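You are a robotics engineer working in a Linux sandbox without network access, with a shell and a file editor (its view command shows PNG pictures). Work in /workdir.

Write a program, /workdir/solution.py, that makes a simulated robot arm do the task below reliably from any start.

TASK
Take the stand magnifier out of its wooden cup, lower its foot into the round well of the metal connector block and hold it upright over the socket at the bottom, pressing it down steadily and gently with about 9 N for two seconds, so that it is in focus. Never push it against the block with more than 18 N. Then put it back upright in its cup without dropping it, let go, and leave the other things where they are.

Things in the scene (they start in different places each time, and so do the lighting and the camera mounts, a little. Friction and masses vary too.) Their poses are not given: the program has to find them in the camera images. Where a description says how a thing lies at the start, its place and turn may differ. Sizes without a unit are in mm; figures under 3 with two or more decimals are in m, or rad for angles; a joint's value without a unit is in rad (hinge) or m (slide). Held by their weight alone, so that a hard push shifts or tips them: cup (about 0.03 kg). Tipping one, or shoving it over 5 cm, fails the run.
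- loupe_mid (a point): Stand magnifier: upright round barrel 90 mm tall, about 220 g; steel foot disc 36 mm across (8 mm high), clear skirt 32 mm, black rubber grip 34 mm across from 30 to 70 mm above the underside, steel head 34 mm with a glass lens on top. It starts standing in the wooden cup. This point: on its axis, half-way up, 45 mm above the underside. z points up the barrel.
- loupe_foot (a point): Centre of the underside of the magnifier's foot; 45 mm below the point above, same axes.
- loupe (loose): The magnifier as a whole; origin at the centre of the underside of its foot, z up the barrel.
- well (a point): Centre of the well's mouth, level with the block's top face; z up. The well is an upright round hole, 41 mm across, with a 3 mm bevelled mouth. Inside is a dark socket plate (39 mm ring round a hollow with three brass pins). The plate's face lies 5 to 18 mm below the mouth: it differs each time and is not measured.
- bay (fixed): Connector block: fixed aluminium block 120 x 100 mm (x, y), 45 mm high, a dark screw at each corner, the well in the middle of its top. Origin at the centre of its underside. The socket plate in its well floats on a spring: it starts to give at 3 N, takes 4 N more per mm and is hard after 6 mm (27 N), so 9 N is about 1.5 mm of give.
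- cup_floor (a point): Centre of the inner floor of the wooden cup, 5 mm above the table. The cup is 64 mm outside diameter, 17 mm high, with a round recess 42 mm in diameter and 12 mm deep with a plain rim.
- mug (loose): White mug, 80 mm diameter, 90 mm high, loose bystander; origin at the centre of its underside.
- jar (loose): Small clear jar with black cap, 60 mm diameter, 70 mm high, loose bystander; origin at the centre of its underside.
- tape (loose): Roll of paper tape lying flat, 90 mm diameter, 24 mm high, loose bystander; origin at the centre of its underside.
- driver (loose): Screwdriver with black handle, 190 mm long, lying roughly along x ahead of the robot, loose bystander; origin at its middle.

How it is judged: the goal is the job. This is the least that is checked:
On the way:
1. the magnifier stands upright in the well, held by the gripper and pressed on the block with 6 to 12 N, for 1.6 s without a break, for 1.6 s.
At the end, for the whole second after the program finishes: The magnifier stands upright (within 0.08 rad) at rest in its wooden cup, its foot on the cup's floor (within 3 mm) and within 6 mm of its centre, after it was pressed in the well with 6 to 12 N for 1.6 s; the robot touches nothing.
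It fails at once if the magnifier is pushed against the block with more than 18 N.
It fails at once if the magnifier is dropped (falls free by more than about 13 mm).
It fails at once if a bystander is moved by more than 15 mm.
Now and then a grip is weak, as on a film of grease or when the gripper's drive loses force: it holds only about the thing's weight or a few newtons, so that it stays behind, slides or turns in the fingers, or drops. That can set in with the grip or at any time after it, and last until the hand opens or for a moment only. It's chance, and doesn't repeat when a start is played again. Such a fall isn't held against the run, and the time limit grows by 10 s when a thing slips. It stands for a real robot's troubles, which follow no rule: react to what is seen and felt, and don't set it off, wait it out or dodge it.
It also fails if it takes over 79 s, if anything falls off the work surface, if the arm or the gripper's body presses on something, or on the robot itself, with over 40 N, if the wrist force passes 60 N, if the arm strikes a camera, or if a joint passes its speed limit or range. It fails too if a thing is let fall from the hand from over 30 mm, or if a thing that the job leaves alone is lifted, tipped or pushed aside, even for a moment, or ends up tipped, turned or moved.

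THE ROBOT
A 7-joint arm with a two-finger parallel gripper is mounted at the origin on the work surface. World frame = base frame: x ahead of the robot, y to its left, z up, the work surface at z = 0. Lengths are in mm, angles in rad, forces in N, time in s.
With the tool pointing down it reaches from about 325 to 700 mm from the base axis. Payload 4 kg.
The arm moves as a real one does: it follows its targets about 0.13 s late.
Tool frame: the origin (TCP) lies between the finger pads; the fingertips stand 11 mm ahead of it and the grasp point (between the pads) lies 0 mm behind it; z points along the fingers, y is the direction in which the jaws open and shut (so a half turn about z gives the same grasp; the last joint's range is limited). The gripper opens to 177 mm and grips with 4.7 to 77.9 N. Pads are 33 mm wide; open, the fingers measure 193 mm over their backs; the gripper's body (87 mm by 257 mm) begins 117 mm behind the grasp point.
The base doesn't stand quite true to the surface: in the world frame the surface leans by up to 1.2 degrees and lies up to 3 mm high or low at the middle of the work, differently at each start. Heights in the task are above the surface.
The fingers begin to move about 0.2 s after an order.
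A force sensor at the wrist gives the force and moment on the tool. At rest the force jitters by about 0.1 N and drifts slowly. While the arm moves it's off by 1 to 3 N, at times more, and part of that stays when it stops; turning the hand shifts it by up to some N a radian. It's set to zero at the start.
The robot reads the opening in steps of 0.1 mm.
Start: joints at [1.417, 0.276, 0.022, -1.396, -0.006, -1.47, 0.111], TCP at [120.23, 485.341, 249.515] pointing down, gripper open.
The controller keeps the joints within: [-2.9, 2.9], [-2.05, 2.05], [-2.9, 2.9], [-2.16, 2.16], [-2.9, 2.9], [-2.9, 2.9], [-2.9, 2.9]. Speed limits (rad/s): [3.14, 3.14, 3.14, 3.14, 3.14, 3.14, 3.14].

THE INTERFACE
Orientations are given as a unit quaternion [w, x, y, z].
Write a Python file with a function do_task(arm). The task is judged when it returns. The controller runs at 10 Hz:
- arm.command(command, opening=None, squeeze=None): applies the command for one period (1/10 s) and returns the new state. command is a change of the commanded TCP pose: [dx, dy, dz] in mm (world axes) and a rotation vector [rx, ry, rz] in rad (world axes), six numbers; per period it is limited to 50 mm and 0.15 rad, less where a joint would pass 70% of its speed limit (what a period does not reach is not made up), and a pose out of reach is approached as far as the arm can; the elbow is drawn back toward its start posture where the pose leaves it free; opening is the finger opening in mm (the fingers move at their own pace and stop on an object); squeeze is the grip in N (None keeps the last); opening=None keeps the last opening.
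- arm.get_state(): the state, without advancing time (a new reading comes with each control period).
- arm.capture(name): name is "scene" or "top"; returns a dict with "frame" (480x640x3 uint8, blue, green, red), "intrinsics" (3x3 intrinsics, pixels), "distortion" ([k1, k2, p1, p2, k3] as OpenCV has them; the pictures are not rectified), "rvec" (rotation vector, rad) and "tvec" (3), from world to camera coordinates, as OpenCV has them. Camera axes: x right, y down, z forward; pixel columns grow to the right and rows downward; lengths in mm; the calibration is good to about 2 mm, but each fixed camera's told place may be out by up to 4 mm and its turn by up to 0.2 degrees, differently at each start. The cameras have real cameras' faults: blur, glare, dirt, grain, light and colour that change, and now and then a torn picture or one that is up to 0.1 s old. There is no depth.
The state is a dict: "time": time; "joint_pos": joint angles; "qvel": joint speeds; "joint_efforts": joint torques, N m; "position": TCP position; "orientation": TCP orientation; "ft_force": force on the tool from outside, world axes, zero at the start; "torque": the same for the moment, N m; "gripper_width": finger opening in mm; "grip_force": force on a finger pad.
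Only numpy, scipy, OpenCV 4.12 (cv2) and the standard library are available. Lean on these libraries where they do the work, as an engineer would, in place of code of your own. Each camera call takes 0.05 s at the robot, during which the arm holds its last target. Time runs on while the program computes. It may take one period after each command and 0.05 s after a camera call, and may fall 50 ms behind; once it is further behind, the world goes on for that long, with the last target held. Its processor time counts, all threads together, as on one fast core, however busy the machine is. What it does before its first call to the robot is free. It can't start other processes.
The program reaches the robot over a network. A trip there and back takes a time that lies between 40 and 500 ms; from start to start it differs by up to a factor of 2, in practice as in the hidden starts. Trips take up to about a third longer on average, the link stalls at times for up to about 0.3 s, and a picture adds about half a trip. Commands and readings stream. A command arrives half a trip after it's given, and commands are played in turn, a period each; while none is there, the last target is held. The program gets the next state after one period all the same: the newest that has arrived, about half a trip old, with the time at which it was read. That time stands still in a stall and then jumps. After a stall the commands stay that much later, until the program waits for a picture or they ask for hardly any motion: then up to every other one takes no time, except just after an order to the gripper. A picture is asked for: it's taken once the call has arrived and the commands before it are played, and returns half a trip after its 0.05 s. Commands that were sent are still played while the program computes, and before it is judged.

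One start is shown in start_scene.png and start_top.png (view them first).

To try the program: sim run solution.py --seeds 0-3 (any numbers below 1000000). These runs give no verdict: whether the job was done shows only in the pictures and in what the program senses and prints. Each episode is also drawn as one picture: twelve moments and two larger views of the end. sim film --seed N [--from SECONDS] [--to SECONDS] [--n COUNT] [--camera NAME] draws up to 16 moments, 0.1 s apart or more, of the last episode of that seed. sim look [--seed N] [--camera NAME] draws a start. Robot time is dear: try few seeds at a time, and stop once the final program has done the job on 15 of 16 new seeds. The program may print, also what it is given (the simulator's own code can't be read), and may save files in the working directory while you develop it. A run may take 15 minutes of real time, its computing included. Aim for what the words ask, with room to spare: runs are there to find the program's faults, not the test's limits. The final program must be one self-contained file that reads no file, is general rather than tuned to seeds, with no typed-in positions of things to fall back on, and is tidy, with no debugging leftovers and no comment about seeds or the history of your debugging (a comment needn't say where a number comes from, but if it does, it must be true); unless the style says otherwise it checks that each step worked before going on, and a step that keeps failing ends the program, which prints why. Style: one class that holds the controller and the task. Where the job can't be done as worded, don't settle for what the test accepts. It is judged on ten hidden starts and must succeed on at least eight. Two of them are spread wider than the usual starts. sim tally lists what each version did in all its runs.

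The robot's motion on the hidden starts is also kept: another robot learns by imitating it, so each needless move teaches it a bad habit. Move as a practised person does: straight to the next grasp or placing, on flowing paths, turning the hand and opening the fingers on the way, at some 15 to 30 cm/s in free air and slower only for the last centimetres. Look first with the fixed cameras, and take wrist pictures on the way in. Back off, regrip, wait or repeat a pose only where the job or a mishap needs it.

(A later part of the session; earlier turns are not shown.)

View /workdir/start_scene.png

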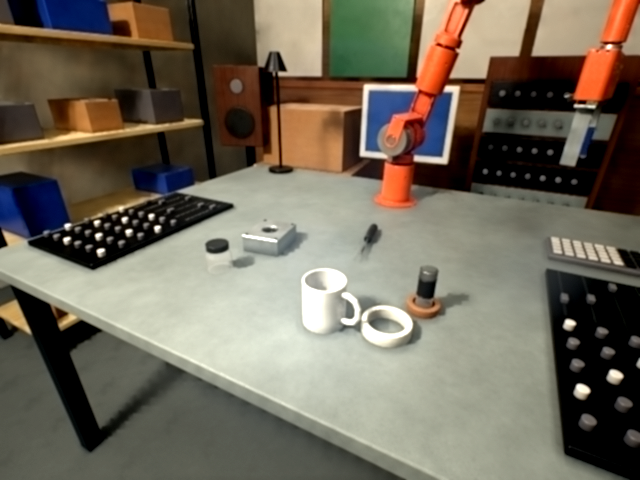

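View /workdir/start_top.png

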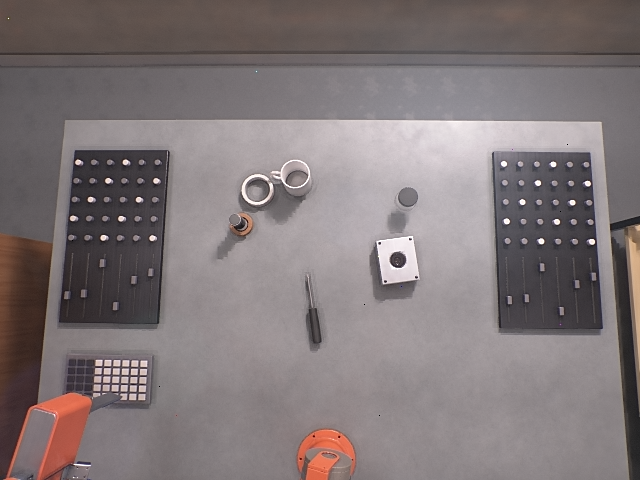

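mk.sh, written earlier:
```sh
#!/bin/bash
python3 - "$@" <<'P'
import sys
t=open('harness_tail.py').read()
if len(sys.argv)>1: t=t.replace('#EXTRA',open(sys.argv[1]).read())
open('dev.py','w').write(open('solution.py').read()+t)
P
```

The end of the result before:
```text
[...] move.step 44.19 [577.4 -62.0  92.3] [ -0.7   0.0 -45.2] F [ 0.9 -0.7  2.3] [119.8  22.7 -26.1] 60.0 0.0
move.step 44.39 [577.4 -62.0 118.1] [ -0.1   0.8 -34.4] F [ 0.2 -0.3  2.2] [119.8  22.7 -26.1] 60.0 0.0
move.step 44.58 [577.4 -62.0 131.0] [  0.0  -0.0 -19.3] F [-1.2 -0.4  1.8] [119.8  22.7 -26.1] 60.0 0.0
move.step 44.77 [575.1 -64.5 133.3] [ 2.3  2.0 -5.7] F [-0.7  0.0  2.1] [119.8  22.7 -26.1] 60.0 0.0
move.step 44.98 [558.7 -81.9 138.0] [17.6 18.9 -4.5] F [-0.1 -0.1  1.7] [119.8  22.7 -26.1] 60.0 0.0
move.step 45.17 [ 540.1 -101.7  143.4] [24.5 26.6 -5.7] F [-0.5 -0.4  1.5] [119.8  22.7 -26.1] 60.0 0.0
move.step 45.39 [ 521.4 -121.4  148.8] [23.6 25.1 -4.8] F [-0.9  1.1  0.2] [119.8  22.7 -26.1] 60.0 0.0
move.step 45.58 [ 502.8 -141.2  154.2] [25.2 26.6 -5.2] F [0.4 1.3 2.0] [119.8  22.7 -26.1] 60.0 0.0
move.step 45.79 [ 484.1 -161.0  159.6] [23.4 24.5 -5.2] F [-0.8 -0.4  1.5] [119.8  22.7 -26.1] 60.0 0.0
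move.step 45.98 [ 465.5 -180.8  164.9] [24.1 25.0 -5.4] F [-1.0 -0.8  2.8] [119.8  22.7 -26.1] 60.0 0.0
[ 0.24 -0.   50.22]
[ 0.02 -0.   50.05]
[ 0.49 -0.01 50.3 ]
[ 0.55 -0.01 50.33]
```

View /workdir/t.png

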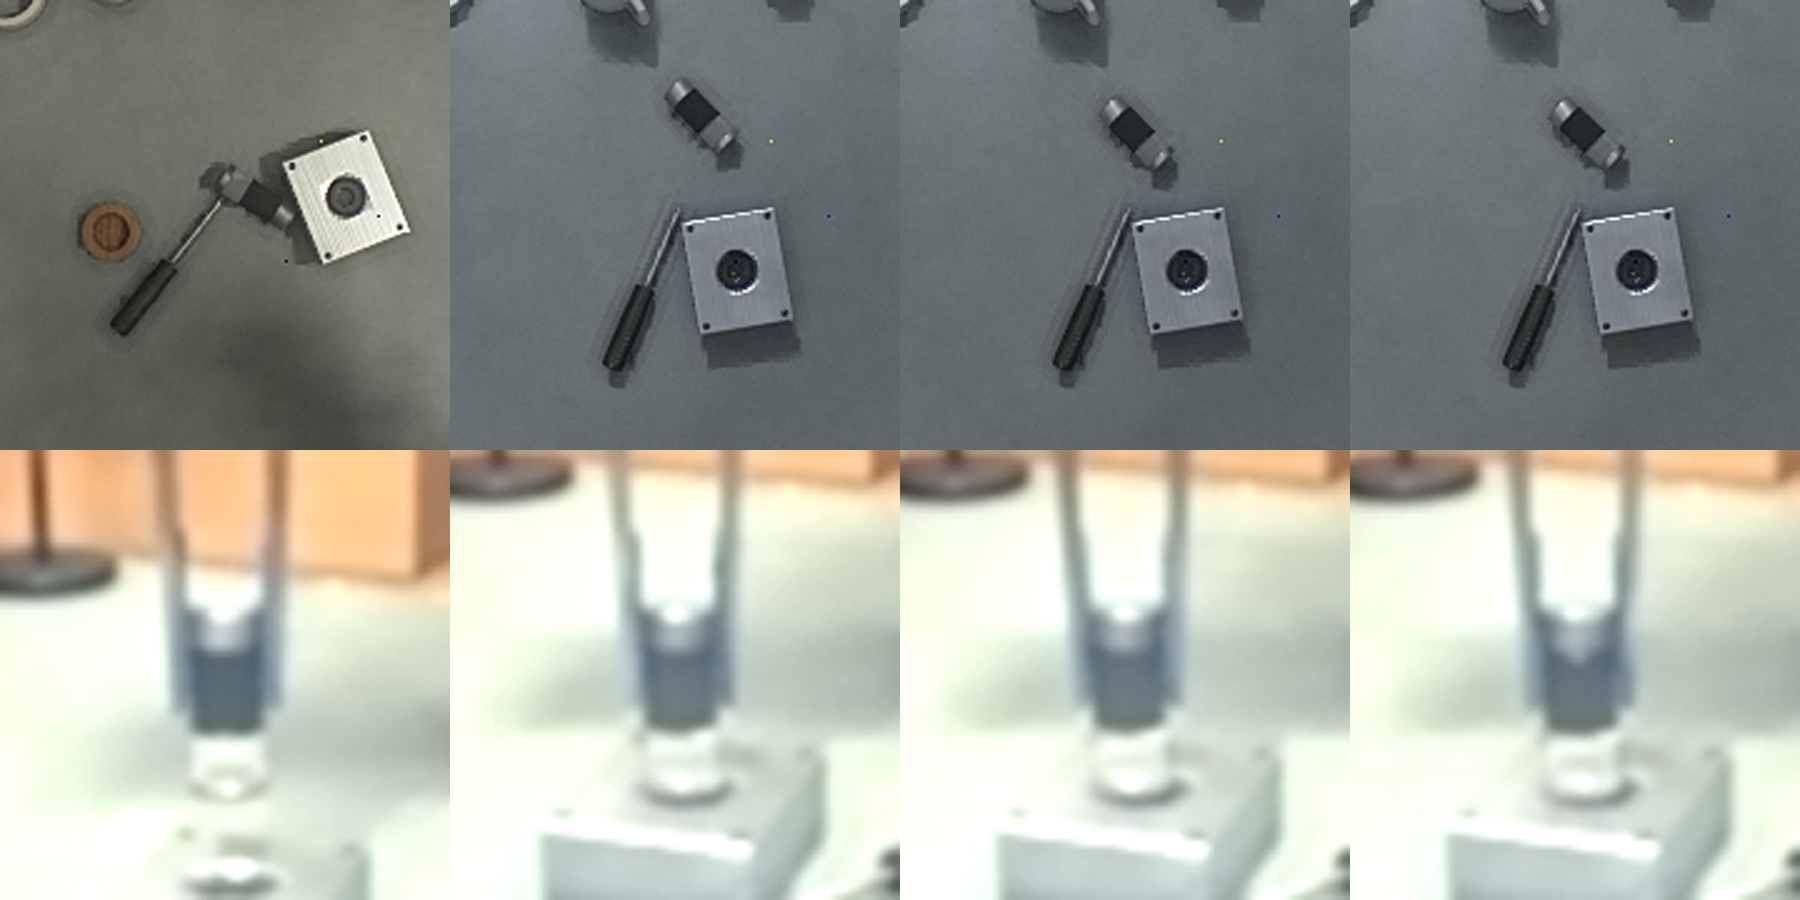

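```bash
cd /workdir && cat -n solution.py | sed -n 1,440p
```

```bash
cd /workdir && cat -n solution.py | sed -n 440,900p; cat drop.py mk.sh
```

```text
     1	"""Take the stand magnifier from its cup, press it on the socket in the well, and put it back.
     2	
     3	The two fixed cameras find the things by fitting drawn shapes to the pictures. A Kalman filter
     4	joins these sightings and also estimates the cameras' mounting errors and the lean of the table.
     5	The last millimetres are done by touch. Units: mm, rad, N, s.
     6	"""
     7	import cv2
     8	import numpy as np
     9	from scipy.ndimage import gaussian_filter1d
    10	from scipy.optimize import approx_fprime, least_squares
    11	from scipy.spatial.transform import Rotation
    12	from scipy.special import expit
    13	
    14	cv2.setNumThreads(1)
    15	
    16	UP = np.array([0.0, 0.0, 1.0])
    17	PERIOD = 0.1
    18	
    19	# The things
    20	CUP_FLOOR, CUP_DEPTH = 5.0, 12.0
    21	BLOCK_TOP = 45.0
    22	PLATE_DEPTHS = (5.0, 18.0)
    23	LOUPE_RADIUS = 17.0
    24	GRIP_MIDDLE = 50.0  # of the rubber grip, above the foot: where it is grasped
    25	
    26	# The robot and its motion
    27	HOME = np.array([120.23, 485.341, 249.515])  # the controller's target at the start
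    28	SPEED, ACCELERATION, TURN_RATE = 280.0, 700.0, 0.8
    29	INNER_REACH = 380.0  # paths keep this far from the base
    30	OPENING, SQUEEZE = 60.0, 22.0
    31	CARRY_HEIGHT = 112.0  # foot above the table, clear of the mug
    32	HOVER = 45.0  # foot above a rim: clear of it even if the magnifier has slid in the fingers
    33	
    34	# Touch
    35	TOUCH_FORCE, PRESS_FORCE, PRESS_TIME = 1.5, 9.0, 2.0
    36	SENSOR_BEHIND_TCP = 230.0
    37	NUDGE = 3.0  # sideways, off a rim
    38	ATTEMPTS = 4
    39	
    40	# The filter's state: each camera's shift and turn, the table's height and slopes, the places of cup
    41	# and well, and the magnifier's foot (in the world, or in the tool frame while it is held).
    42	CAMERA = {"top": slice(0, 6), "scene": slice(6, 12)}
    43	TABLE, CUP, WELL, FOOT = slice(12, 15), slice(15, 17), slice(17, 19), slice(19, 22)
    44	PRIOR_SIGMA = np.array(([2.2] * 3 + [0.002] * 3) * 2 + [2.0, 0.01, 0.01] + [50.0] * 7)
    45	WORK_MIDDLE = np.array([520.0, 0.0])
    46	
    47	# The pictures
    48	EDGE_BLUR = {"top": 0.45, "scene": 0.65}  # px
    49	PLAN_CELL = 3.0
    50	PLAN_X, PLAN_Y = np.arange(200, 880, PLAN_CELL), np.arange(-540, 540, PLAN_CELL)
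    51	
    52	
    53	class MagnifierJob:
    54	    """The controller and the task. A "place" is one of the methods cup, well and spot, which give a point
    55	    from the filter's state. Steps return False when the magnifier is lost, and raise when nothing helps."""
    56	
    57	    def __init__(self, arm):
    58	        self.arm = arm
    59	        self.state = arm.get_state()
    60	        self.fresh = True  # the last step brought a new reading
    61	        at_home = np.linalg.norm(self.position - HOME) < 8
    62	        self.target = HOME.copy() if at_home else self.position.copy()
    63	        self.target_turn = self.turn
    64	        self.drops = [0.0] * 3  # the latest downward steps, not yet felt at the wrist
    65	        self.x = np.zeros(len(PRIOR_SIGMA))
    66	        self.cov = np.diag(PRIOR_SIGMA ** 2)
    67	        self.zero = np.zeros(6)  # the wrist's reading in free air
    68	        self.held = False
    69	        self.weak = False  # the grip force has dropped since the fingers closed
    70	        self.pressed = False
    71	        self.seat = self.cup  # where the magnifier last stood
    72	        self.plate_depth = np.mean(PLATE_DEPTHS)
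    73	        self.spot_xy = None  # where the magnifier was found on the table
    74	        self.grasp_turn = None
    75	        self.cup_in_view = False  # of the scene camera
    76	        self.first_top = self.backdrop = None  # earlier pictures, to tell what has changed
    77	
    78	    # ------------------------------------------------------------------ the task
    79	
    80	    def run(self):
    81	        self.survey()
    82	        for _ in range(ATTEMPTS):
    83	            if self.pick() and (self.pressed or self.press_in_well()) and self.put_back():
    84	                break
    85	            self.recover()
    86	            if self.pressed and self.seat == self.cup:
    87	                break
    88	        else:
    89	            raise RuntimeError("the magnifier keeps slipping")
    90	        self.say("the magnifier is back in its cup")
    91	
    92	    def survey(self):
    93	        """Find the cup with the magnifier, and the block, before moving."""
    94	        for _ in range(ATTEMPTS):
    95	            top = self.steady_picture("top")
    96	            self.x[CUP] = self.spot_cup(top)
    97	            self.x[WELL], yaw = self.spot_block(top)
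    98	            self.cov = np.diag(PRIOR_SIGMA ** 2)
    99	            yaw = self.sight_block(top, yaw)
   100	            if yaw is not None and self.sight_cup(top, full=True):
   101	                break
   102	        else:
   103	            raise RuntimeError("cannot find the cup and the block in the top picture")
   104	        scene = self.steady_picture("scene")
   105	        self.cup_in_view = self.sight_cup(scene, full=True)
   106	        self.sight_block(scene, yaw)
   107	        self.set_foot(self.cup, [0.7, 0.7, 0.2])
   108	        self.first_top, self.backdrop = top, scene
   109	        # Jaws across the scene camera's line of sight, so that it sees the magnifier between them.
   110	        self.grasp_turn = self.hand_turn(-UP, np.cross(UP, self.bearing(scene, self.well())), self.well())
   111	
   112	    def pick(self):
   113	        """Grasp the standing magnifier from above."""
   114	        grasp = self.foot() + GRIP_MIDDLE * UP
   115	        way = [grasp] if np.linalg.norm((self.target - grasp)[:2]) < 8 else [grasp + 95 * UP, grasp]
   116	        self.move(way, self.grasp_turn, opening=OPENING)
   117	        self.step()
   118	        return self.close()
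   119	
   120	    def press_in_well(self):
   121	        """Carry the magnifier to the well, find the way in and press it on the socket."""
   122	        if self.seat == self.well:  # it fell in: only take its weight before pressing
   123	            self.move([self.target + 4 * UP])
   124	            self.settle()
   125	        elif not self.carry(self.well):
   126	            return False
   127	        if not self.insert(self.well):
   128	            return False
   129	        self.seat = self.well
   130	        self.plate_depth = np.clip(-self.over_rim(self.well), *PLATE_DEPTHS)
   131	        for _ in range(ATTEMPTS):
   132	            if self.press():
   133	                self.pressed = True
   134	                return True
   135	            if not (self.gripping() and self.regrip("the magnifier slides in the fingers")):
   136	                return False
   137	        raise RuntimeError("cannot press the magnifier on the socket")
   138	
   139	    def put_back(self):
   140	        """Carry the magnifier to its cup, stand it on the floor and let go."""
   141	        if not (self.carry(self.cup) and self.insert(self.cup)):
   142	            return False
   143	        self.seat = self.cup
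   144	        self.release()
   145	        self.move([self.target + 75 * UP], ease=5)
   146	        self.settle()
   147	        return self.stands_in(self.cup) or not self.cup_in_view
   148	
   149	    def recover(self):
   150	        """Find the magnifier after it has left the hand, and see to it that it stands."""
   151	        self.say("looking for the magnifier")
   152	        self.held = False
   153	        self.step(opening=OPENING)
   154	        self.move([np.r_[self.target[:2], max(self.target[2], self.well()[2] + 110)]])
   155	        if any(self.stands_in(place) for place in dict.fromkeys((self.seat, self.cup, self.well))):
   156	            return
   157	        for _ in range(ATTEMPTS):
   158	            clear = np.array([240.0, np.copysign(420.0, self.target[1]), 230.0])  # out of the top camera's way
   159	            if np.linalg.norm(self.target - clear) > 20:
   160	                self.move([clear], self.hand_turn(-UP, np.cross(UP, clear), clear))
   161	                self.settle()
   162	            top = self.picture("top")
   163	            cup = self.spot_cup(top)
   164	            if np.linalg.norm(cup - self.x[CUP]) < 60:  # the fall may have shifted it
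   165	                self.x[CUP] = cup
   166	                self.cov[CUP, CUP] += 5.0 ** 2 * np.eye(2)
   167	                self.sight_cup(top, full=False)
   168	            if self.stands_in(self.cup) or self.stands_in(self.well) or self.find_on_table(top):
   169	                return
   170	        raise RuntimeError("cannot find the magnifier standing, or lying still on the table")
   171	
   172	    def find_on_table(self, top):
   173	        """Look for the magnifier on the table, and stand it up if it lies."""
   174	        found = [(*self.fit_loose(top, guess, lying), lying) for guess in self.spot_new(top) for lying in (False, True)]
   175	        _, centre, _, lying = max(found, key=lambda each: each[0])
   176	        match, later, axis = self.fit_loose(self.picture("top"), centre, lying)
   177	        if match < 0.5 or np.linalg.norm(later - centre) > 3:
   178	            return False
   179	        if np.linalg.norm((later - self.well())[:2]) < 90:
   180	            raise RuntimeError("the magnifier fell on or against the block, where the fingers cannot get at it")
   181	        self.say(f"it {'lies' if lying else 'stands'} on the table")
   182	        self.spot_xy, self.seat = later[:2], self.spot
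   183	        self.set_foot(lambda x: self.spot(x) + (LOUPE_RADIUS * UP - GRIP_MIDDLE * axis) * lying, [15, 15, 0.5])
   184	        self.update(top, lambda x: self.foot(x) + GRIP_MIDDLE * axis, later, 0.3)
   185	        return not lying or self.stand_up(axis)
   186	
   187	    def stand_up(self, axis):
   188	        """Grasp the lying magnifier with the hand leaning over its head, turn it upright and set it down."""
   189	        outward = np.r_[self.spot_xy, 0] / np.linalg.norm(self.spot_xy)
   190	        lean = np.radians(45 - 15 * max(axis @ outward, 0))  # less where the wrist would be out of reach
   191	        along, jaw = -np.cos(lean) * UP - np.sin(lean) * axis, np.cross(axis, UP)
   192	        grasp = self.foot() + GRIP_MIDDLE * axis + 5 * UP
   193	        self.move([grasp + 130 * UP, grasp + 30 * UP], self.hand_turn(along, jaw, grasp))
   194	        self.settle()
   195	        if np.linalg.norm(self.position - grasp - 30 * UP) > 6:
   196	            raise RuntimeError("the magnifier lies out of reach")
   197	        self.feel_down(grasp)
   198	        if self.close():
   199	            self.move([grasp + 30 * UP], ease=12)
   200	            self.settle()
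   201	            if self.weak or not self.gripping(slack=1.5):
   202	                self.feel_down(grasp + UP)
   203	                self.release()
   204	        standing = self.held and self.turn_upright(axis, outward)
   205	        self.held = False
   206	        self.move([self.target + 110 * UP], ease=5, opening=OPENING)
   207	        if standing:
   208	            self.move([self.foot() + (GRIP_MIDDLE + 95) * UP], self.grasp_turn)
   209	            self.settle()
   210	        return standing
   211	
   212	    def turn_upright(self, axis, outward):
   213	        """Turn the magnifier, grasped as it lay, onto its foot and let go of it on the table."""
   214	        # Once upright the wrist is on the side of the foot; swing it round if that is away from the base.
   215	        beyond = np.arctan2(np.cross(axis, outward)[2], axis @ outward)
   216	        swing = Rotation.from_rotvec((beyond - np.clip(beyond, -np.pi / 2, np.pi / 2)) * UP)
   217	        upright = swing * Rotation.from_rotvec(np.pi / 2 * np.cross(axis, UP)) * self.target_turn
   218	        hover = self.spot() + 25 * UP - upright.apply(self.x[FOOT])
   219	        self.move([hover + 20 * UP, hover], upright, keep=self.gripping)
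   220	        self.settle()
   221	        if not (self.gripping() and self.lower(self.spot, np.zeros(3))):
   222	            return False
   223	        upside_down = self.over_rim(self.spot) < -8
   224	        self.release()
   225	        if upside_down:
   226	            raise RuntimeError("the magnifier stands on its head")
   227	        self.set_foot(lambda x: np.r_[x[FOOT][:2], self.spot(x)[2]], [2, 2, 0.5])
   228	        return True
   229	
   230	    def say(self, text):
   231	        print(f"{self.state['time']:5.1f} s: {text}")
   232	
   233	    # ------------------------------------------------------------------ handling
   234	
   235	    def close(self):
   236	        """Close the fingers on the magnifier and note how it sits in the hand."""
   237	        self.step(opening=0.0, squeeze=SQUEEZE)
   238	        for _ in range(15):
   239	            width = self.state["gripper_width"]
   240	            self.step()
   241	            if self.fresh and width < OPENING - 10 and abs(self.state["gripper_width"] - width) < 0.3:
   242	                break
   243	        if not self.gripping():
   244	            return False
   245	        origin, into_hand = self.position, self.turn.inv()
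   246	        jaw = self.turn.apply([0, 1, 0])
   247	        # The jaws centre the magnifier, and may push the light cup along with it.
   248	        self.set_foot(lambda x: into_hand.apply(x[FOOT] - origin) * [1, 0, 1], [0.5, 0.3, 0.6])
   249	        if self.seat == self.cup:
   250	            self.cov[CUP, CUP] += 4 * np.outer(jaw[:2], jaw[:2]) + 0.3 * np.eye(2)
   251	        self.held, self.weak = True, False
   252	        return True
   253	
   254	    def gripping(self, slack=8.0):
   255	        return 2 * LOUPE_RADIUS - slack < self.state["gripper_width"] < 2 * LOUPE_RADIUS + 4
   256	
   257	    def regrip(self, why):
   258	        """Let go of the magnifier where it stands and grasp it anew."""
   259	        self.say(f"{why}: gripping anew")
   260	        self.release()
   261	        self.set_foot(lambda x: np.r_[x[FOOT][:2], self.bottom(self.seat, x)[2]], [0.3, 0.3, 1.5])
   262	        return self.pick()
   263	
   264	    def feel_down(self, goal):
   265	        """Go slowly to a goal, or until something is in the way."""
   266	        self.zero = self.wrench
   267	        if not self.move([goal], ease=np.inf, keep=lambda: np.linalg.norm(self.force) < 5):
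   268	            self.step(self.position + UP)
   269	        self.settle()
   270	
   271	    def release(self):
   272	        """Stop pushing on the standing magnifier and open the fingers."""
   273	        self.step(np.r_[self.target[:2], self.position[2] + 0.5], opening=OPENING)
   274	        self.set_foot(self.foot, [0.7, 0.7, 0.5])
   275	        self.held = False
   276	        for _ in range(15):
   277	            self.step()
   278	            if self.state["gripper_width"] > 2 * LOUPE_RADIUS + 6:
   279	                return
   280	        raise RuntimeError("the fingers do not open")
   281	
   282	    def carry(self, place):
   283	        """Lift the magnifier straight out, bring it over a place and look at it there."""
   284	        for _ in range(ATTEMPTS):
   285	            start, offset = self.target, self.position - self.foot()
   286	            hover = self.rim(place) + HOVER * UP + offset
   287	            level = self.table_height(hover[:2]) + CARRY_HEIGHT + offset[2]
   288	            lifted = np.r_[start[:2], max(level, start[2] + 90)]
   289	            if self.move([lifted, np.r_[hover[:2], level], hover], ease=14,
   290	                         keep=lambda: self.gripping() and not (self.weak and self.target[2] < start[2] + 16)):
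   291	                self.settle()
   292	                self.look_at_hand()
   293	                return self.gripping()
   294	            if not self.gripping():
   295	                return False
   296	            self.feel_down(start + 2 * UP)
   297	            if not self.regrip("the grip is weak"):
   298	                return False
   299	        raise RuntimeError("the grip stays weak")
   300	
   301	    def look_at_hand(self):
   302	        for _ in range(3):
   303	            scene = self.picture("scene")
   304	            if not self.gripping() or self.sight_held(scene):
   305	                return
   306	        self.say("cannot see the magnifier in the hand: going on by touch")
   307	        self.cov[FOOT, FOOT] += np.diag([0, 0, 5.0 ** 2])
   308	
   309	    def fingertips_near(self, place):
   310	        return (self.position - self.rim(place))[2] < 19
   311	
   312	    def over_rim(self, place):
   313	        return (self.foot() - self.rim(place))[2]
   314	
   315	    def height_doubt(self, place):
   316	        """How far the foot's height over a place may be off."""
   317	        slope = approx_fprime(self.x, lambda x: (self.foot(x) - place(x))[2], 1e-6)
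   318	        return 1.0 + 2.0 * np.sqrt(slope @ self.cov @ slope)
   319	
   320	    def rim(self, place):
   321	        return place() + (CUP_DEPTH * UP if place == self.cup else 0)
   322	
   323	    def bottom(self, place, x=None):
   324	        """Where the foot rests at a place."""
   325	        return place(x) - (self.plate_depth * UP if place == self.well else 0)
   326	
   327	    def insert(self, place):
   328	        """Lower the foot into the well or the cup until it stands on the bottom."""
   329	        aside = np.zeros(3)
   330	        for attempt in range(8):
   331	            if not self.lower(place, aside):
   332	                return False
   333	            height, doubt = self.over_rim(place), self.height_doubt(place)
   334	            inside = height < (-CUP_DEPTH / 2 if place == self.cup else 1 - doubt)
   335	            away = None if inside else self.back_off(hard=place == self.cup or height > doubt - 5)
   336	            if away is None:
   337	                if aside.any():
   338	                    self.fuse(lambda x: (self.foot(x) - place(x))[:2], np.zeros(2), 1.3, gate=np.inf)
   339	                return True
   340	            if attempt or abs(height) > 3:  # the magnifier may have slid in the fingers
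   341	                before = self.over_rim(place)
   342	                self.look_at_hand()
   343	                height += self.over_rim(place) - before
   344	            if abs(height) < doubt + 3:
   345	                self.say(f"on the rim of the {place.__name__}: moving off it")
   346	                aside = aside + NUDGE * away
   347	        raise RuntimeError(f"cannot get the magnifier into the {place.__name__}")
   348	
   349	    def lower(self, place, aside):
   350	        """Lower the foot at a place until it touches; False if the magnifier is lost. The target never
   351	        leads the last free reading by much, which bounds the force whatever the link's delay."""
   352	        doubt = self.height_doubt(place)
   353	        goal = self.rim(place) + aside + doubt * UP + self.position - self.foot()
   354	        self.zero = self.wrench
   355	        if self.target[2] > goal[2] + 8:
   356	            self.move([np.r_[goal[:2], (self.target[2] + goal[2]) / 2], goal], end_speed=10.0,
   357	                      keep=lambda: self.gripping() and self.force[2] < 4)
   358	        elif aside.any():
   359	            self.move([np.r_[goal[:2], self.target[2]]])
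   360	            self.settle()
   361	        heights, slack = [], 0.0
   362	        for _ in range(200):
   363	            if not self.gripping():
   364	                return False
   365	            heights.append(height := self.over_rim(place))
   366	            if len(heights) > 15 and heights[-15] - height < 0.2:
   367	                slack += 0.1  # the arm rests above its target
   368	            lag = self.position[2] - self.target[2] - slack
   369	            braking = lag > 3.5
   370	            if self.force[2] > TOUCH_FORCE + 2 * braking:
   371	                return True
   372	            if self.fingertips_near(place):
   373	                break
   374	            if self.fresh and not braking and (height > 1 or np.linalg.norm(self.force) < 1.2):
   375	                self.zero = self.zero + (self.wrench - self.zero) * (0.25 if height > -1 else 0.1)
   376	            if place == self.cup:
   377	                lead = 3.0 if -8 < height < -1 else 1.8
   378	            else:
   379	                lead = 1.25 if height > 1 - doubt else 2.6  # only the sprung plate lies below the rim
   380	            drop = np.clip(lead - lag, 0, 0.4 * lead)
   381	            self.step(self.target - drop * UP + self.give_way() * (height < 0))
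   382	        raise RuntimeError(f"the magnifier does not touch down at the {place.__name__}")
   383	
   384	    def back_off(self, hard):
   385	        """Lift off what the foot has just met and return the way off it, told by the moment at the wrist.
   386	        Unless it is known to be hard, return None if it gave like the sprung plate."""
   387	        heights, loads = [self.position[2]], [self.wrench - self.zero]
   388	        self.step(np.r_[self.target[:2], self.position[2] + 4.0])
   389	        for _ in range(15):
   390	            if self.force[2] < TOUCH_FORCE:
   391	                break
   392	            heights.append(self.position[2])
   393	            loads.append(self.wrench - self.zero)
   394	            self.step()
   395	        self.settle()
   396	        peak = np.argmax(np.array(loads)[:, 2])
   397	        rise = loads[peak][2] - max(loads[0][2], 3.0)
   398	        if not hard and loads[peak][2] < 7 and rise < 7 * (heights[0] - heights[peak]):
   399	            return None
   400	        force, moment = np.split(np.sum(loads, axis=0), 2)
   401	        lever = self.foot() - self.position + self.turn.apply([0, 0, SENSOR_BEHIND_TCP])
   402	        away = np.cross(1000 * moment - np.cross(lever, force), UP)
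   403	        return away / np.linalg.norm(away)
   404	
   405	    def give_way(self):
   406	        """A small step away from a wall that pushes sideways."""
   407	        side = self.force * [1, 1, 0]
   408	        excess = np.linalg.norm(side) - 1.0 - 0.2 * max(self.force[2], 0)
   409	        if excess <= 0 or not self.fresh:
   410	            return np.zeros(3)
   411	        return side / np.linalg.norm(side) * min(0.15 + 0.2 * excess, 0.4)
   412	
   413	    def press(self):
   414	        """Bring the force to PRESS_FORCE and hold it. False if the magnifier slides in the fingers."""
   415	        touch = last = self.position[2]
   416	        since, looked = None, False
   417	        for _ in range(120):
   418	            force, now = self.force[2], self.state["time"]
   419	            if force < TOUCH_FORCE:
   420	                touch = self.position[2]
   421	            slid = touch - self.position[2] - max(force - 3, 0) / 4  # sunk by more than the plate gives
   422	            if self.weak or not self.gripping() or slid > 2.2 or self.fingertips_near(self.well):
   423	                return False
   424	            if abs(force - PRESS_FORCE) > (1.2 if since is None else 2.2):
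   425	                since = None
   426	            elif since is None:
   427	                since = now
   428	            elif now - since >= PRESS_TIME:
   429	                self.say(f"pressed with {force:.1f} N for {now - since:.1f} s")
   430	                return True
   431	            elif now - since > 0.9 and abs(force - PRESS_FORCE) < 1 and not looked:
   432	                looked = True
   433	                self.sight_cup(self.picture("top"), full=False)
   434	                self.backdrop = self.picture("scene")
   435	            # Allow for the sinking under way and for the steps that have not yet taken effect.
   436	            error = PRESS_FORCE - force - 10 * (last - self.position[2])
   437	            drop = np.clip(0.27 * error - 0.4 * sum(self.drops), -0.6, 0.4) * self.fresh
   438	            last = self.position[2]
   439	            self.step(self.target - drop * UP + self.give_way())
   440	        raise RuntimeError("the force on the socket does not settle")
```

```text
   440	        raise RuntimeError("the force on the socket does not settle")
   441	
   442	    # ------------------------------------------------------------------ motion
   443	
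   444	    @property
   445	    def position(self):
   446	        return np.asarray(self.state["position"])
   447	
   448	    @property
   449	    def turn(self):
   450	        return Rotation.from_quat(self.state["orientation"], scalar_first=True)
   451	
   452	    @property
   453	    def wrench(self):
   454	        return np.r_[self.state["ft_force"], self.state["torque"]]
   455	
   456	    @property
   457	    def force(self):
   458	        return (self.wrench - self.zero)[:3]
   459	
   460	    @staticmethod
   461	    def hand_turn(along, jaw, where):
   462	        """The hand's orientation with the fingers along a direction. Of the two that are half a turn
   463	        apart, the one that keeps the last joint nearer the middle of its range."""
   464	        jaw = jaw / np.linalg.norm(jaw) * np.copysign(1, jaw @ np.cross(where, UP))
   465	        return Rotation.from_matrix(np.c_[np.cross(jaw, along), jaw, along])
   466	
   467	    def step(self, target=None, turn=None, **gripper):
   468	        target = self.target if target is None else target
   469	        turn = self.target_turn if turn is None else turn
   470	        shift, before = target - self.target, self.state["time"]
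   471	        self.state = self.arm.command(np.r_[shift, (turn * self.target_turn.inv()).as_rotvec()], **gripper)
   472	        self.fresh = self.state["time"] > before
   473	        self.weak = self.weak or self.state["grip_force"] < SQUEEZE / 2
   474	        self.target, self.target_turn = target, turn
   475	        self.drops = self.drops[1:] + [-shift[2]]
   476	
   477	    def settle(self):
   478	        """Let the arm catch up with its target. If it never does, the target was cut short: take the arm's pose."""
   479	        for _ in range(22):
   480	            before = self.position
   481	            self.step()
   482	            slow = self.fresh and np.linalg.norm(self.position - before) < 0.8
   483	            if slow and np.linalg.norm(self.position - self.target) < 2.5:
   484	                break
   485	        else:
   486	            self.target = self.position.copy()
   487	        if (self.turn * self.target_turn.inv()).magnitude() > 0.05:
   488	            self.target_turn = self.turn
   489	
   490	    def move(self, waypoints, turn=None, ease=0.0, end_speed=0.0, keep=lambda: True, **gripper):
   491	        """Flow through waypoints with rounded corners, turning the hand on the way.
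   492	        The first ease mm are slow. Brakes and returns False as soon as keep() fails."""
   493	        corners = [self.target]
   494	        for point in waypoints:
   495	            middle = (corners[-1] + point) / 2
   496	            radius = np.linalg.norm(middle[:2])
   497	            if radius < min(INNER_REACH, np.linalg.norm(point[:2]) - 10):
   498	                corners.append(middle * [INNER_REACH / radius, INNER_REACH / radius, 1])
   499	            corners.append(point)
   500	        along = np.r_[0, np.cumsum(np.linalg.norm(np.diff(corners, axis=0), axis=1) + 1e-6)]
   501	        count = int(along[-1]) + 20
   502	        path = np.array([np.interp(np.linspace(0, along[-1], count), along, c) for c in np.transpose(corners)])
   503	        padded = np.pad(path, ((0, 0), (count - 1, count - 1)), "reflect", reflect_type="odd")
   504	        path = gaussian_filter1d(padded, min(22.0, count / 6), axis=1)[:, count - 1:2 * count - 1].T
   505	
   506	        # The fastest pace that keeps speed, acceleration and turning within bounds.
   507	        start_turn = self.target_turn
   508	        spin = np.zeros(3) if turn is None else (turn * start_turn.inv()).as_rotvec()
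   509	        spacing = np.linalg.norm(np.diff(path, axis=0), axis=1) + 1e-9
   510	        run = np.r_[0, np.cumsum(spacing)]
   511	        bend = np.linalg.norm(np.gradient(np.gradient(path, run, axis=0), run, axis=0), axis=1)
   512	        fastest = min(SPEED, TURN_RATE * run[-1] / (1.5 * np.linalg.norm(spin) + 1e-6))
   513	        limit = np.minimum(fastest ** 2, 1.4 * ACCELERATION / (bend + 1e-9))
   514	        limit[run < ease] = min(fastest, 40.0) ** 2
   515	        limit[[0, -1]] = 0, end_speed ** 2
   516	        gaps = run[:, None] - run
   517	        speed = np.sqrt((limit + 2 * ACCELERATION * np.where(gaps > 0, gaps, -0.55 * gaps)).min(axis=1))
   518	        times = np.r_[0, np.cumsum(2 * spacing / (speed[1:] + speed[:-1]))]
   519	
   520	        for time in np.linspace(0, times[-1], int(np.ceil(times[-1] / PERIOD)) + 1)[1:]:
   521	            share = min(1.0, np.interp(time, times, run) / (0.9 * run[-1]))
   522	            before = self.target
   523	            self.step(np.array([np.interp(time, times, c) for c in path.T]),
   524	                      Rotation.from_rotvec(spin * share ** 2 * (3 - 2 * share)) * start_turn, **gripper)
   525	            gripper = {}
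   526	            if not keep():
   527	                pace = (self.target - before) * [1, 1, 0]
   528	                for factor in (0.6, 0.25):
   529	                    self.step(self.target + factor * pace)
   530	                return False
   531	        return True
   532	
   533	    # ------------------------------------------------------------------ the filter
   534	
   535	    def table_height(self, xy, x=None):
   536	        return (self.x if x is None else x)[TABLE] @ np.r_[1, xy - WORK_MIDDLE]
   537	
   538	    def cup(self, x=None):
   539	        """Centre of the cup's floor."""
   540	        x = self.x if x is None else x
   541	        return np.r_[x[CUP], self.table_height(x[CUP], x) + CUP_FLOOR]
   542	
   543	    def well(self, x=None):
   544	        """Centre of the well's mouth."""
   545	        x = self.x if x is None else x
   546	        return np.r_[x[WELL], self.table_height(x[WELL], x) + BLOCK_TOP]
   547	
   548	    def spot(self, x=None):
   549	        """The place on the table where the magnifier was found."""
   550	        return np.r_[self.spot_xy, self.table_height(self.spot_xy, x)]
   551	
   552	    def foot(self, x=None):
   553	        """Centre of the magnifier's underside, in the world."""
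   554	        x = self.x if x is None else x
   555	        return self.position + self.turn.apply(x[FOOT]) if self.held else x[FOOT].copy()
   556	
   557	    def set_foot(self, value, sigma):
   558	        """Replace the foot's entry by value(state), uncertain by a further sigma."""
   559	        change = np.eye(len(self.x))
   560	        change[FOOT] = approx_fprime(self.x, value, 1e-6)
   561	        self.x[FOOT] = value(self.x)
   562	        self.cov = change @ self.cov @ change.T
   563	        self.cov[FOOT, FOOT] += np.diag(np.square(sigma))
   564	
   565	    def apparent(self, pic, point, x=None):
   566	        """Where a camera, with its mounting error, takes a point to be."""
   567	        error = (self.x if x is None else x)[CAMERA[pic["name"]]]
   568	        return point + error[:3] + np.cross(error[3:], point - pic["eye"])
   569	
   570	    def fuse(self, predict, measured, sigma, gate=20.0):
   571	        """Take in a measurement of predict(state); False if it is implausible."""
   572	        slope = approx_fprime(self.x, predict, 1e-6)
   573	        surprise = measured - predict(self.x)
   574	        weight = np.linalg.inv(slope @ self.cov @ slope.T + np.eye(len(surprise)) * np.square(sigma))
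   575	        if surprise @ weight @ surprise > gate:
   576	            return False
   577	        gain = self.cov @ slope.T @ weight
   578	        self.x = self.x + gain @ surprise
   579	        self.cov = self.cov - gain @ slope @ self.cov
   580	        return True
   581	
   582	    def update(self, pic, point, seen, sigma):
   583	        """Take in that point(state) was seen at a place, to sigma px."""
   584	        return self.fuse(lambda x: self.project(pic, self.apparent(pic, point(x), x))[0],
   585	                         self.project(pic, seen)[0], sigma)
   586	
   587	    # ------------------------------------------------------------------ sightings
   588	
   589	    def sight_cup(self, pic, full):
   590	        parts = self.cup_shape() + (self.loupe_shape() if full else [self.cylinder(19, 0, 0)])
   591	        # The empty cup is told by its colour, for shadows fall in and beside it.
   592	        seen, match = self.locate(pic, parts, self.apparent(pic, self.cup()), colour=2 if full else 10)
   593	        return match > 0.45 and self.update(pic, self.cup, seen, 0.25)
   594	
   595	    def sight_block(self, pic, yaw):
   596	        """Returns the block's turn about the vertical, or None if it is not made out."""
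   597	        centre = self.apparent(pic, self.well())
   598	        view = pic["eye"] - centre
   599	        if pic["name"] == "top":
   600	            (dx, dy, yaw), match = self.fit(
   601	                pic, lambda p: [part + centre + [p[0], p[1], 0] for part in self.block_shape(p[2], view)],
   602	                [[0, 0, yaw]], [1, 1, 0.02], reach=1)
   603	            seen, sigma = centre + [dx, dy, 0], 0.15
   604	        else:
   605	            (seen, match), sigma = self.locate(pic, self.block_shape(yaw, view), centre), [0.6, 0.4]
   606	        return yaw if match > 0.35 and self.update(pic, self.well, seen, sigma) else None
   607	
   608	    def sight_held(self, scene):
   609	        """Measure where the magnifier hangs, and whether it has slid in the fingers."""
   610	        hand, foot = self.apparent(scene, self.position), self.apparent(scene, self.foot())
   611	        axes = self.picture_axes(scene, foot)
   612	        far, near = sorted((self.finger_shape(side) for side in (-1, 1)),
   613	                           key=lambda parts: -np.linalg.norm(parts[0].mean(axis=0) + hand - scene["eye"]))
   614	        loupe = self.loupe_shape()
   615	        loupe.insert(1, self.cylinder(16, 18, 30))  # the skirt, milky against the hand's shadow
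   616	
   617	        def model(p):
   618	            shift = p[:2] @ axes
   619	            return ([part + hand + shift for part in far]
   620	                    + [part + foot + shift - p[2] * UP for part in loupe]
   621	                    + [part + hand + shift for part in near[::-1]])
   622	
   623	        found, match = self.fit(scene, model, [[0, 0, self.spot_slide(scene, foot)]], [1, 1, 1], reach=3,
   624	                                backdrop=self.backdrop, colour=0.7)
   625	        if match < 0.15:
   626	            return False
   627	        seen = foot + found[:2] @ axes - found[2] * UP
   628	        slide = foot[2] - seen[2]
   629	        edge_on = abs(self.turn.apply([0, 1, 0]) @ self.bearing(scene, foot)) < 0.1
   630	        if min(slide, found[2]) > 4:  # lower than thought, and lower against the fingers too
   631	            self.say(f"the magnifier has slid {slide:.0f} mm in the fingers")
   632	            self.cov[FOOT, FOOT] += np.diag([0.03 * slide, 0, slide]) ** 2
   633	        elif not edge_on:  # a slanted view is good enough only to show a slide
   634	            return True
   635	        return self.update(scene, self.foot, seen, np.array([0.2 if edge_on else 2.0, 0.3]) / min(1, 2 * match))
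   636	
   637	    def stands_in(self, place):
   638	        """Is the magnifier seen standing upright at a place? If so, it is noted there."""
   639	        self.set_foot(lambda x: self.bottom(place, x), [2, 2, 4 if place == self.well else 0.5])
   640	        for _ in range(2):
   641	            pic = self.picture("scene")
   642	            seen, match = self.locate(pic, self.loupe_shape()[1:], self.apparent(pic, self.foot()), reach=3, colour=1)
   643	            if match > 0.4 and self.update(pic, self.foot, seen, 0.4):
   644	                self.seat = place
   645	                return True
   646	        return False
   647	
   648	    def fit_loose(self, top, guess, lying):
   649	        """Fit the magnifier, lying or standing on the table: the match, its grip's middle and its axis."""
   650	        middle = np.r_[guess[:2], self.table_height(guess[:2]) + (LOUPE_RADIUS if lying else GRIP_MIDDLE)]
   651	        middle = top["eye"] + (guess - top["eye"]) * (middle - top["eye"])[2] / (guess - top["eye"])[2]
   652	        parts = self.lying_shape() if lying else self.loupe_shape()
   653	
   654	        def pose(p):
   655	            return middle + [p[0], p[1], 0], Rotation.from_euler("yz", [np.pi / 2, p[2]] if lying else [0, 0])
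   656	
   657	        def model(p):
   658	            centre, turn = pose(p)
   659	            return [centre + turn.apply(part - GRIP_MIDDLE * UP) for part in parts]
   660	
   661	        starts = [[0, 0, yaw] for yaw in np.radians(np.arange(0, 360, 15))] if lying else [[0, 0]]
   662	        found, match = self.fit(top, model, starts, [1, 1, 0.03][:len(starts[0])], reach=5, backdrop=self.first_top)
   663	        if lying:  # which end is the head?
   664	            found, match = self.fit(top, model, [found, found + [0, 0, np.pi]], [1, 1, 0.03], reach=0,
   665	                                    backdrop=self.first_top)
   666	        centre, turn = pose(found)
   667	        return match, centre, turn.apply(UP)
   668	
   669	    def spot_slide(self, scene, foot):
   670	        """How far the magnifier hangs lower than thought, roughly, from the lower edge of its black grip."""
   671	        view = self.bearing(scene, foot)
   672	        front = [LOUPE_RADIUS * (np.sin(a) * np.cross(view, UP) - np.cos(a) * view) for a in np.linspace(-0.8, 0.8, 9)]
   673	        slides = np.arange(-35.0, 60.0)
   674	        points = foot + np.array(front) + (30 - slides)[:, None, None] * UP
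   675	        pixels = np.float32(self.project(scene, points)).reshape(len(slides), -1, 2)
   676	        light = cv2.remap(scene["frame"], pixels, None, cv2.INTER_LINEAR).max(axis=2)
   677	        profile = np.log(np.percentile(light, 30, axis=1) + 15)
   678	        edge = np.correlate(profile, np.r_[np.full(24, -1 / 24), np.full(12, 1 / 12)])
   679	        return slides[edge.argmax() + 24]
   680	
   681	    def spot_new(self, top):
   682	        """The likeliest few places within reach where something dark has appeared."""
   683	        before, now = (np.log(self.plan_view(pic, LOUPE_RADIUS).max(axis=2) + 20) for pic in (self.first_top, top))
   684	        darker = cv2.GaussianBlur(before - now, (0, 0), 3) - cv2.GaussianBlur(before - now, (0, 0), 12)
   685	        x, y = np.meshgrid(PLAN_X, PLAN_Y, indexing="ij")
   686	        within_reach = (np.hypot(x, y) > 300) & (np.hypot(x, y) < 780) & (np.abs(y) < 440)
   687	        return [np.r_[place, LOUPE_RADIUS] for _, place in self.peaks(darker * within_reach, 3)]
   688	
   689	    def spot_block(self, top):
   690	        """The block's rough place and turn, from its bright face with the dark well and screws."""
   691	        detail = self.band_pass(self.plan_view(top, BLOCK_TOP).mean(axis=2))
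   692	        detail /= np.sqrt(cv2.GaussianBlur(detail ** 2, (0, 0), 3) + 9)
   693	        x, y = np.mgrid[-30:31, -30:31] * PLAN_CELL
   694	        found = []
   695	        for yaw in np.radians(np.arange(-90, 90, 6)):
   696	            a, b = np.abs(x * np.cos(yaw) + y * np.sin(yaw)), np.abs(y * np.cos(yaw) - x * np.sin(yaw))
   697	            face = np.where((a < 60) & (b < 50), 1, 0.5) * (np.hypot(a, b) > 21) * (np.hypot(a - 52, b - 42) > 4)
   698	            found.append((self.match_map(detail, self.band_pass(np.float32(face))), yaw))
   699	        matches, yaw = max(found, key=lambda each: each[0].max())
   700	        return self.peaks(matches, 1)[0][1], yaw
   701	
   702	    def spot_cup(self, top):
   703	        """The cup's rough place: of the best rings of warm colour, the one most like a cup in shape."""
   704	        warmth = self.plan_view(top, CUP_FLOOR + CUP_DEPTH) @ np.float32([-0.6, -0.4, 1])
   705	        radius = np.hypot(*np.mgrid[-17:18, -17:18]) * PLAN_CELL
   706	        ring = cv2.GaussianBlur(np.float32((radius > 20) & (radius < 32)), (0, 0), 1)
   707	        rings = self.peaks(self.match_map(warmth, ring), 3)
   708	        places = [place for match, place in rings if match > rings[0][0] - 0.2]
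   709	        if len(places) == 1:
   710	            return places[0]
   711	        parts = self.cup_shape() + self.loupe_shape()
   712	        return max(places, key=lambda place: self.locate(top, parts, np.r_[place, CUP_FLOOR], 3, colour=6)[1])
   713	
   714	    # ------------------------------------------------------------------ shapes: convex parts, far to near
   715	
   716	    @staticmethod
   717	    def cylinder(radius, low, high, centre=(0, 0), sides=20):
   718	        angle = np.linspace(0, 2 * np.pi, sides, endpoint=False)
   719	        ring = centre + radius * np.c_[np.cos(angle), np.sin(angle)]
   720	        return np.vstack([np.c_[ring, np.full(sides, z)] for z in (low, high)])
   721	
   722	    def loupe_shape(self):
   723	        """Foot, grip, head, head's top and lens; the clear skirt is left out."""
   724	        return [self.cylinder(*size) for size in
   725	                ((18, 6, 8), (17, 30, 70), (17, 70, 90), (17, 90, 90), (14, 90, 90))]
   726	
   727	    def lying_shape(self):
   728	        """The magnifier seen from its -x side: skirt and grip are plain, the steel shines in stripes."""
   729	        angles = np.radians(np.linspace(80, 280, 7))
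   730	        stripes = [np.array([[radius * np.cos(a), radius * np.sin(a), z] for a in pair for z in ends])
   731	                   for radius, *ends in ((18, 0, 8), (17, 70, 90)) for pair in zip(angles, angles[1:])]
   732	        return [self.cylinder(16, 8, 30), self.cylinder(17, 30, 70)] + stripes
   733	
   734	    def cup_shape(self):
   735	        return [self.cylinder(*size) for size in ((32, -5, 12), (32, 12, 12), (21, 12, 12))]
   736	
   737	    def block_shape(self, yaw, view):
   738	        turn = Rotation.from_rotvec(yaw * UP)
   739	        signs = np.array([[1, 1], [-1, 1], [-1, -1], [1, -1]])
   740	        face = np.c_[signs * [60, 50], np.zeros(4)]
   741	        sides = [np.array([a, b, a - BLOCK_TOP * UP, b - BLOCK_TOP * UP])
   742	                 for a, b in zip(face, np.roll(face, 1, axis=0))
   743	                 if turn.apply(a + b) @ view > 0.1 * np.linalg.norm(a + b) * np.linalg.norm(view)]
   744	        screws = [self.cylinder(3.7, 0, 0, sign * [52, 42], sides=8) for sign in signs]
   745	        parts = sides + [face] + screws + [self.cylinder(23.5, 0, 0), self.cylinder(20.5, -3, -3)]
   746	        return [turn.apply(part) for part in parts]
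   747	
   748	    def finger_shape(self, side):
   749	        """The tapered finger, in three lengths since the light changes along it, and its pad."""
   750	        lengths = ((11, -25), (-25, -62), (-62, -115))
   751	        sections = [[(y, z) for z in ends for y in (2.5, 7.4 - z / 28)] for ends in lengths]
   752	        sections.append([(y, z) for z in (11, -62) for y in (0, 2.5)])
   753	        inner = self.state["gripper_width"] / 2
   754	        return [self.turn.apply([[x, side * (inner + y), z] for x in (-16.5, 16.5) for y, z in section])
   755	                for section in sections]
   756	
   757	    # ------------------------------------------------------------------ pictures
   758	
   759	    def picture(self, name):
   760	        pic = dict(self.arm.capture(name), name=name)
   761	        pic["eye"] = -cv2.Rodrigues(pic["rvec"])[0].T @ np.ravel(pic["tvec"])
   762	        self.state = self.arm.get_state()
   763	        return pic
   764	
   765	    def steady_picture(self, name):
   766	        """The median of three pictures, which is rid of a torn one."""
   767	        pics = [self.picture(name) for _ in range(3)]
   768	        a, b, c = (pic["frame"] for pic in pics)
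   769	        return dict(pics[0], frame=np.clip(a, np.minimum(b, c), np.maximum(b, c)))
   770	
   771	    @staticmethod
   772	    def project(pic, points):
   773	        points = np.reshape(points, (-1, 3)).astype(float)
   774	        return cv2.projectPoints(points, pic["rvec"], pic["tvec"], pic["intrinsics"], pic["distortion"])[0][:, 0]
   775	
   776	    @staticmethod
   777	    def bearing(pic, point):
   778	        level = (point - pic["eye"]) * [1, 1, 0]
   779	        return level / np.linalg.norm(level)
   780	
   781	    def picture_axes(self, pic, point):
   782	        """The two directions in which a camera sees a point move."""
   783	        if pic["name"] == "top":
   784	            return np.eye(3)[:2]
   785	        return np.array([np.cross(self.bearing(pic, point), UP), UP])
   786	
   787	    def plan_view(self, pic, height):
   788	        """The picture laid out on a level plane, rows along x and columns along y."""
   789	        x, y = np.meshgrid(PLAN_X[::6], PLAN_Y[::6], indexing="ij")
   790	        coarse = self.project(pic, np.dstack([x, y, np.full_like(x, height)])).reshape(*x.shape, 2)
   791	        rows, columns = np.float32(np.mgrid[:len(PLAN_X), :len(PLAN_Y)] / 6)
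   792	        options = dict(interpolation=cv2.INTER_LINEAR, borderMode=cv2.BORDER_REPLICATE)
   793	        pixels = cv2.remap(np.float32(coarse), columns, rows, **options)
   794	        return np.float32(cv2.remap(pic["frame"], pixels, None, **options))
   795	
   796	    @staticmethod
   797	    def band_pass(image):
   798	        return cv2.GaussianBlur(image, (0, 0), 0.7) - cv2.GaussianBlur(image, (0, 0), 3)
   799	
   800	    @staticmethod
   801	    def match_map(plan, template):
   802	        return np.pad(cv2.matchTemplate(plan, template, cv2.TM_CCOEFF_NORMED), len(template) // 2)
   803	
   804	    @staticmethod
   805	    def peaks(plan, count):
   806	        """The highest peaks of a map over the plan view, each as its value and its place."""
   807	        rows, columns = np.nonzero(plan == cv2.dilate(plan, np.ones((21, 21))))
   808	        return [(plan[rows[i], columns[i]], np.array([PLAN_X[rows[i]], PLAN_Y[columns[i]]]))
   809	                for i in np.argsort(-plan[rows, columns])[:count]]
   810	
   811	    def locate(self, pic, parts, guess, reach=6, colour=2):
   812	        """Where near a guess a rigid shape is seen, and how well it matches."""
   813	        axes = self.picture_axes(pic, guess)
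   814	        shift, match = self.fit(pic, lambda p: [part + guess + p @ axes for part in parts], [[0, 0]], [1, 1],
   815	                                reach, colour=colour)
   816	        return guess + shift @ axes, match
   817	
   818	    def fit(self, pic, model, starts, steps, reach, backdrop=None, colour=2):
   819	        """Fit model(parameters) to a picture, each part in the plain colour that suits it best.
   820	        The first two parameters shift the model and are first searched for, up to reach px.
   821	        A backdrop is an earlier picture of what lies behind; colour weighs hue against brightness.
   822	        Returns the parameters and the share of the picture's (new) detail that they explain."""
   823	        starts, steps = np.array(starts, float), np.array(steps, float)
   824	        outline = np.int32(np.vstack([self.project(pic, np.vstack(model(start))) for start in starts]))
   825	        margin = reach + 10
   826	        low, high = outline.min(axis=0) - margin, outline.max(axis=0) + margin
   827	        width, height = (int(size) for size in high - low + 1)
   828	
   829	        def patch(source):
   830	            cut = cv2.getRectSubPix(source["frame"], (width, height), tuple(map(float, (low + high) / 2)))
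   831	            return np.float32((cv2.cvtColor(cut, cv2.COLOR_BGR2YCrCb) - [0, 128, 128]) * [1, colour, colour])
   832	
   833	        detail = self.band_pass(patch(pic))
   834	        behind = [] if backdrop is None else list(patch(backdrop).transpose(2, 0, 1) / 100)
   835	        grid = np.float32(np.mgrid[:height, :width][::-1])
   836	
   837	        def region(points, most):
   838	            mask = cv2.fillConvexPoly(np.zeros((height, width), np.uint8), cv2.convexHull(points - low), 1)
   839	            inside = np.argwhere(cv2.dilate(mask, cv2.getStructuringElement(cv2.MORPH_ELLIPSE, (7, 7))))
   840	            return np.random.default_rng(0).permutation(inside)[:most].T
   841	
   842	        def draw(parameters):
   843	            parts = model(parameters)
   844	            pixels = np.float32(self.project(pic, np.vstack(parts)) - low)
   845	            outlines = np.split(pixels, np.cumsum([len(part) for part in parts])[:-1])
   846	            layers = np.array(behind + [np.zeros((height, width), np.float32)] * len(parts))
   847	            for index, corners in enumerate(outlines, len(behind)):
   848	                hull = cv2.convexHull(corners)[:, 0]
   849	                left, top, across, down = cv2.boundingRect(hull)
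   850	                box = np.s_[:, max(top - 3, 0):top + down + 3, max(left - 3, 0):left + across + 3]
   851	                normal = np.diff(hull, axis=0, append=hull[:1])[:, ::-1] * np.float32([1, -1])
   852	                normal /= np.hypot(*normal.T)[:, None] + 1e-6
   853	                inside = ((normal * hull).sum(axis=1)[:, None, None] - np.tensordot(normal, grid[box], 1)).min(axis=0)
   854	                cover = expit(np.maximum(inside / EDGE_BLUR[pic["name"]], -15))
   855	                layers[:index][box] *= 1 - cover
   856	                layers[index][box[1:]] = cover
   857	            drawn = self.band_pass(layers.reshape(-1, width)).reshape(layers.shape)
   858	            return drawn[:, rows, columns].T.astype(float)
   859	
   860	        def misfit(parameters, weight):
   861	            layers, seen = draw(parameters) * weight, detail[rows, columns] * weight
   862	            colours = np.linalg.solve(layers.T @ layers + 1e-3 * np.eye(layers.shape[1]), layers.T @ seen)
   863	            return seen - layers @ colours
   864	
   865	        # Coarse search over the starts and whole-pixel shifts.
   866	        rows, columns = region(outline, 1500)
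   867	        shifts = np.mgrid[-reach:reach + 1, -reach:reach + 1].reshape(2, -1).T
   868	        shifted = detail.reshape(-1, 3).take((rows * width + columns)[:, None] + shifts @ [1, width], axis=0)
   869	        shifted = shifted.reshape(len(rows), -1)
   870	        energy = [np.square(np.float32(np.linalg.qr(draw(start))[0].T) @ shifted) for start in starts] + [shifted ** 2]
   871	        energy = np.array([each.sum(axis=0).reshape(-1, 3).sum(axis=1) for each in energy])
   872	        explained = energy[:-1] / np.sqrt(energy[-1] + 1)
   873	        which, shift = np.unravel_index(explained.argmax(), explained.shape)
   874	        best = starts[which]
   875	        slope = approx_fprime(best, lambda p: self.project(pic, model(p)[0].mean(axis=0))[0], 0.01)
   876	        best[:2] += np.linalg.solve(slope[:, :2], shifts[shift])
   877	
   878	        # Fine fit, with little weight on highlights and whatever else the model does not draw.
   879	        rows, columns = region(np.int32(self.project(pic, np.vstack(model(best)))), 6000)
   880	        for _ in range(2):
   881	            error = np.linalg.norm(misfit(best, 1.0), axis=1, keepdims=True)
   882	            weight = 1 / np.sqrt(1 + (error / (4 * np.median(error) + 2)) ** 2)
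   883	
   884	            def residual(move):
   885	                return misfit(best + move * steps, weight).ravel()
   886	
   887	            best = best + steps * least_squares(
   888	                residual, np.zeros(len(best)), lambda move: approx_fprime(move, residual, 0.05),
   889	                x_scale=3, ftol=4e-3, max_nfev=4).x
   890	        news = detail[rows, columns]
   891	        if backdrop is not None:
   892	            old = self.band_pass(patch(backdrop))[rows, columns]
   893	            news = news - old @ np.linalg.lstsq(old, news, rcond=None)[0]
   894	        return best, 1 - np.square(misfit(best, 1.0)).sum() / (np.square(news).sum() + 1)
   895	
   896	
   897	def do_task(arm):
   898	    job = MagnifierJob(arm)
   899	    try:
   900	        job.run()
class Drop(Rec):
    dropped=False
    def step(s,*a,**k):
        if s.held and not s.dropped and abs(s.target[1])<DY and s.target[2]>140:
            s.dropped=True;k['opening']=37.;print('   FORCED DROP');super().step(*a,**k);s.n=0;return
        if s.dropped and s.held and getattr(s,'n',9)<4:
            s.n+=1
            if s.n==4:k['opening']=0.
        super().step(*a,**k)
DY=100
Job=Drop
#!/bin/bash
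python3 - "$@" <<'P'
import sys
t=open('harness_tail.py').read()
if len(sys.argv)>1: t=t.replace('#EXTRA',open(sys.argv[1]).read())
open('dev.py','w').write(open('solution.py').read()+t)
P
```

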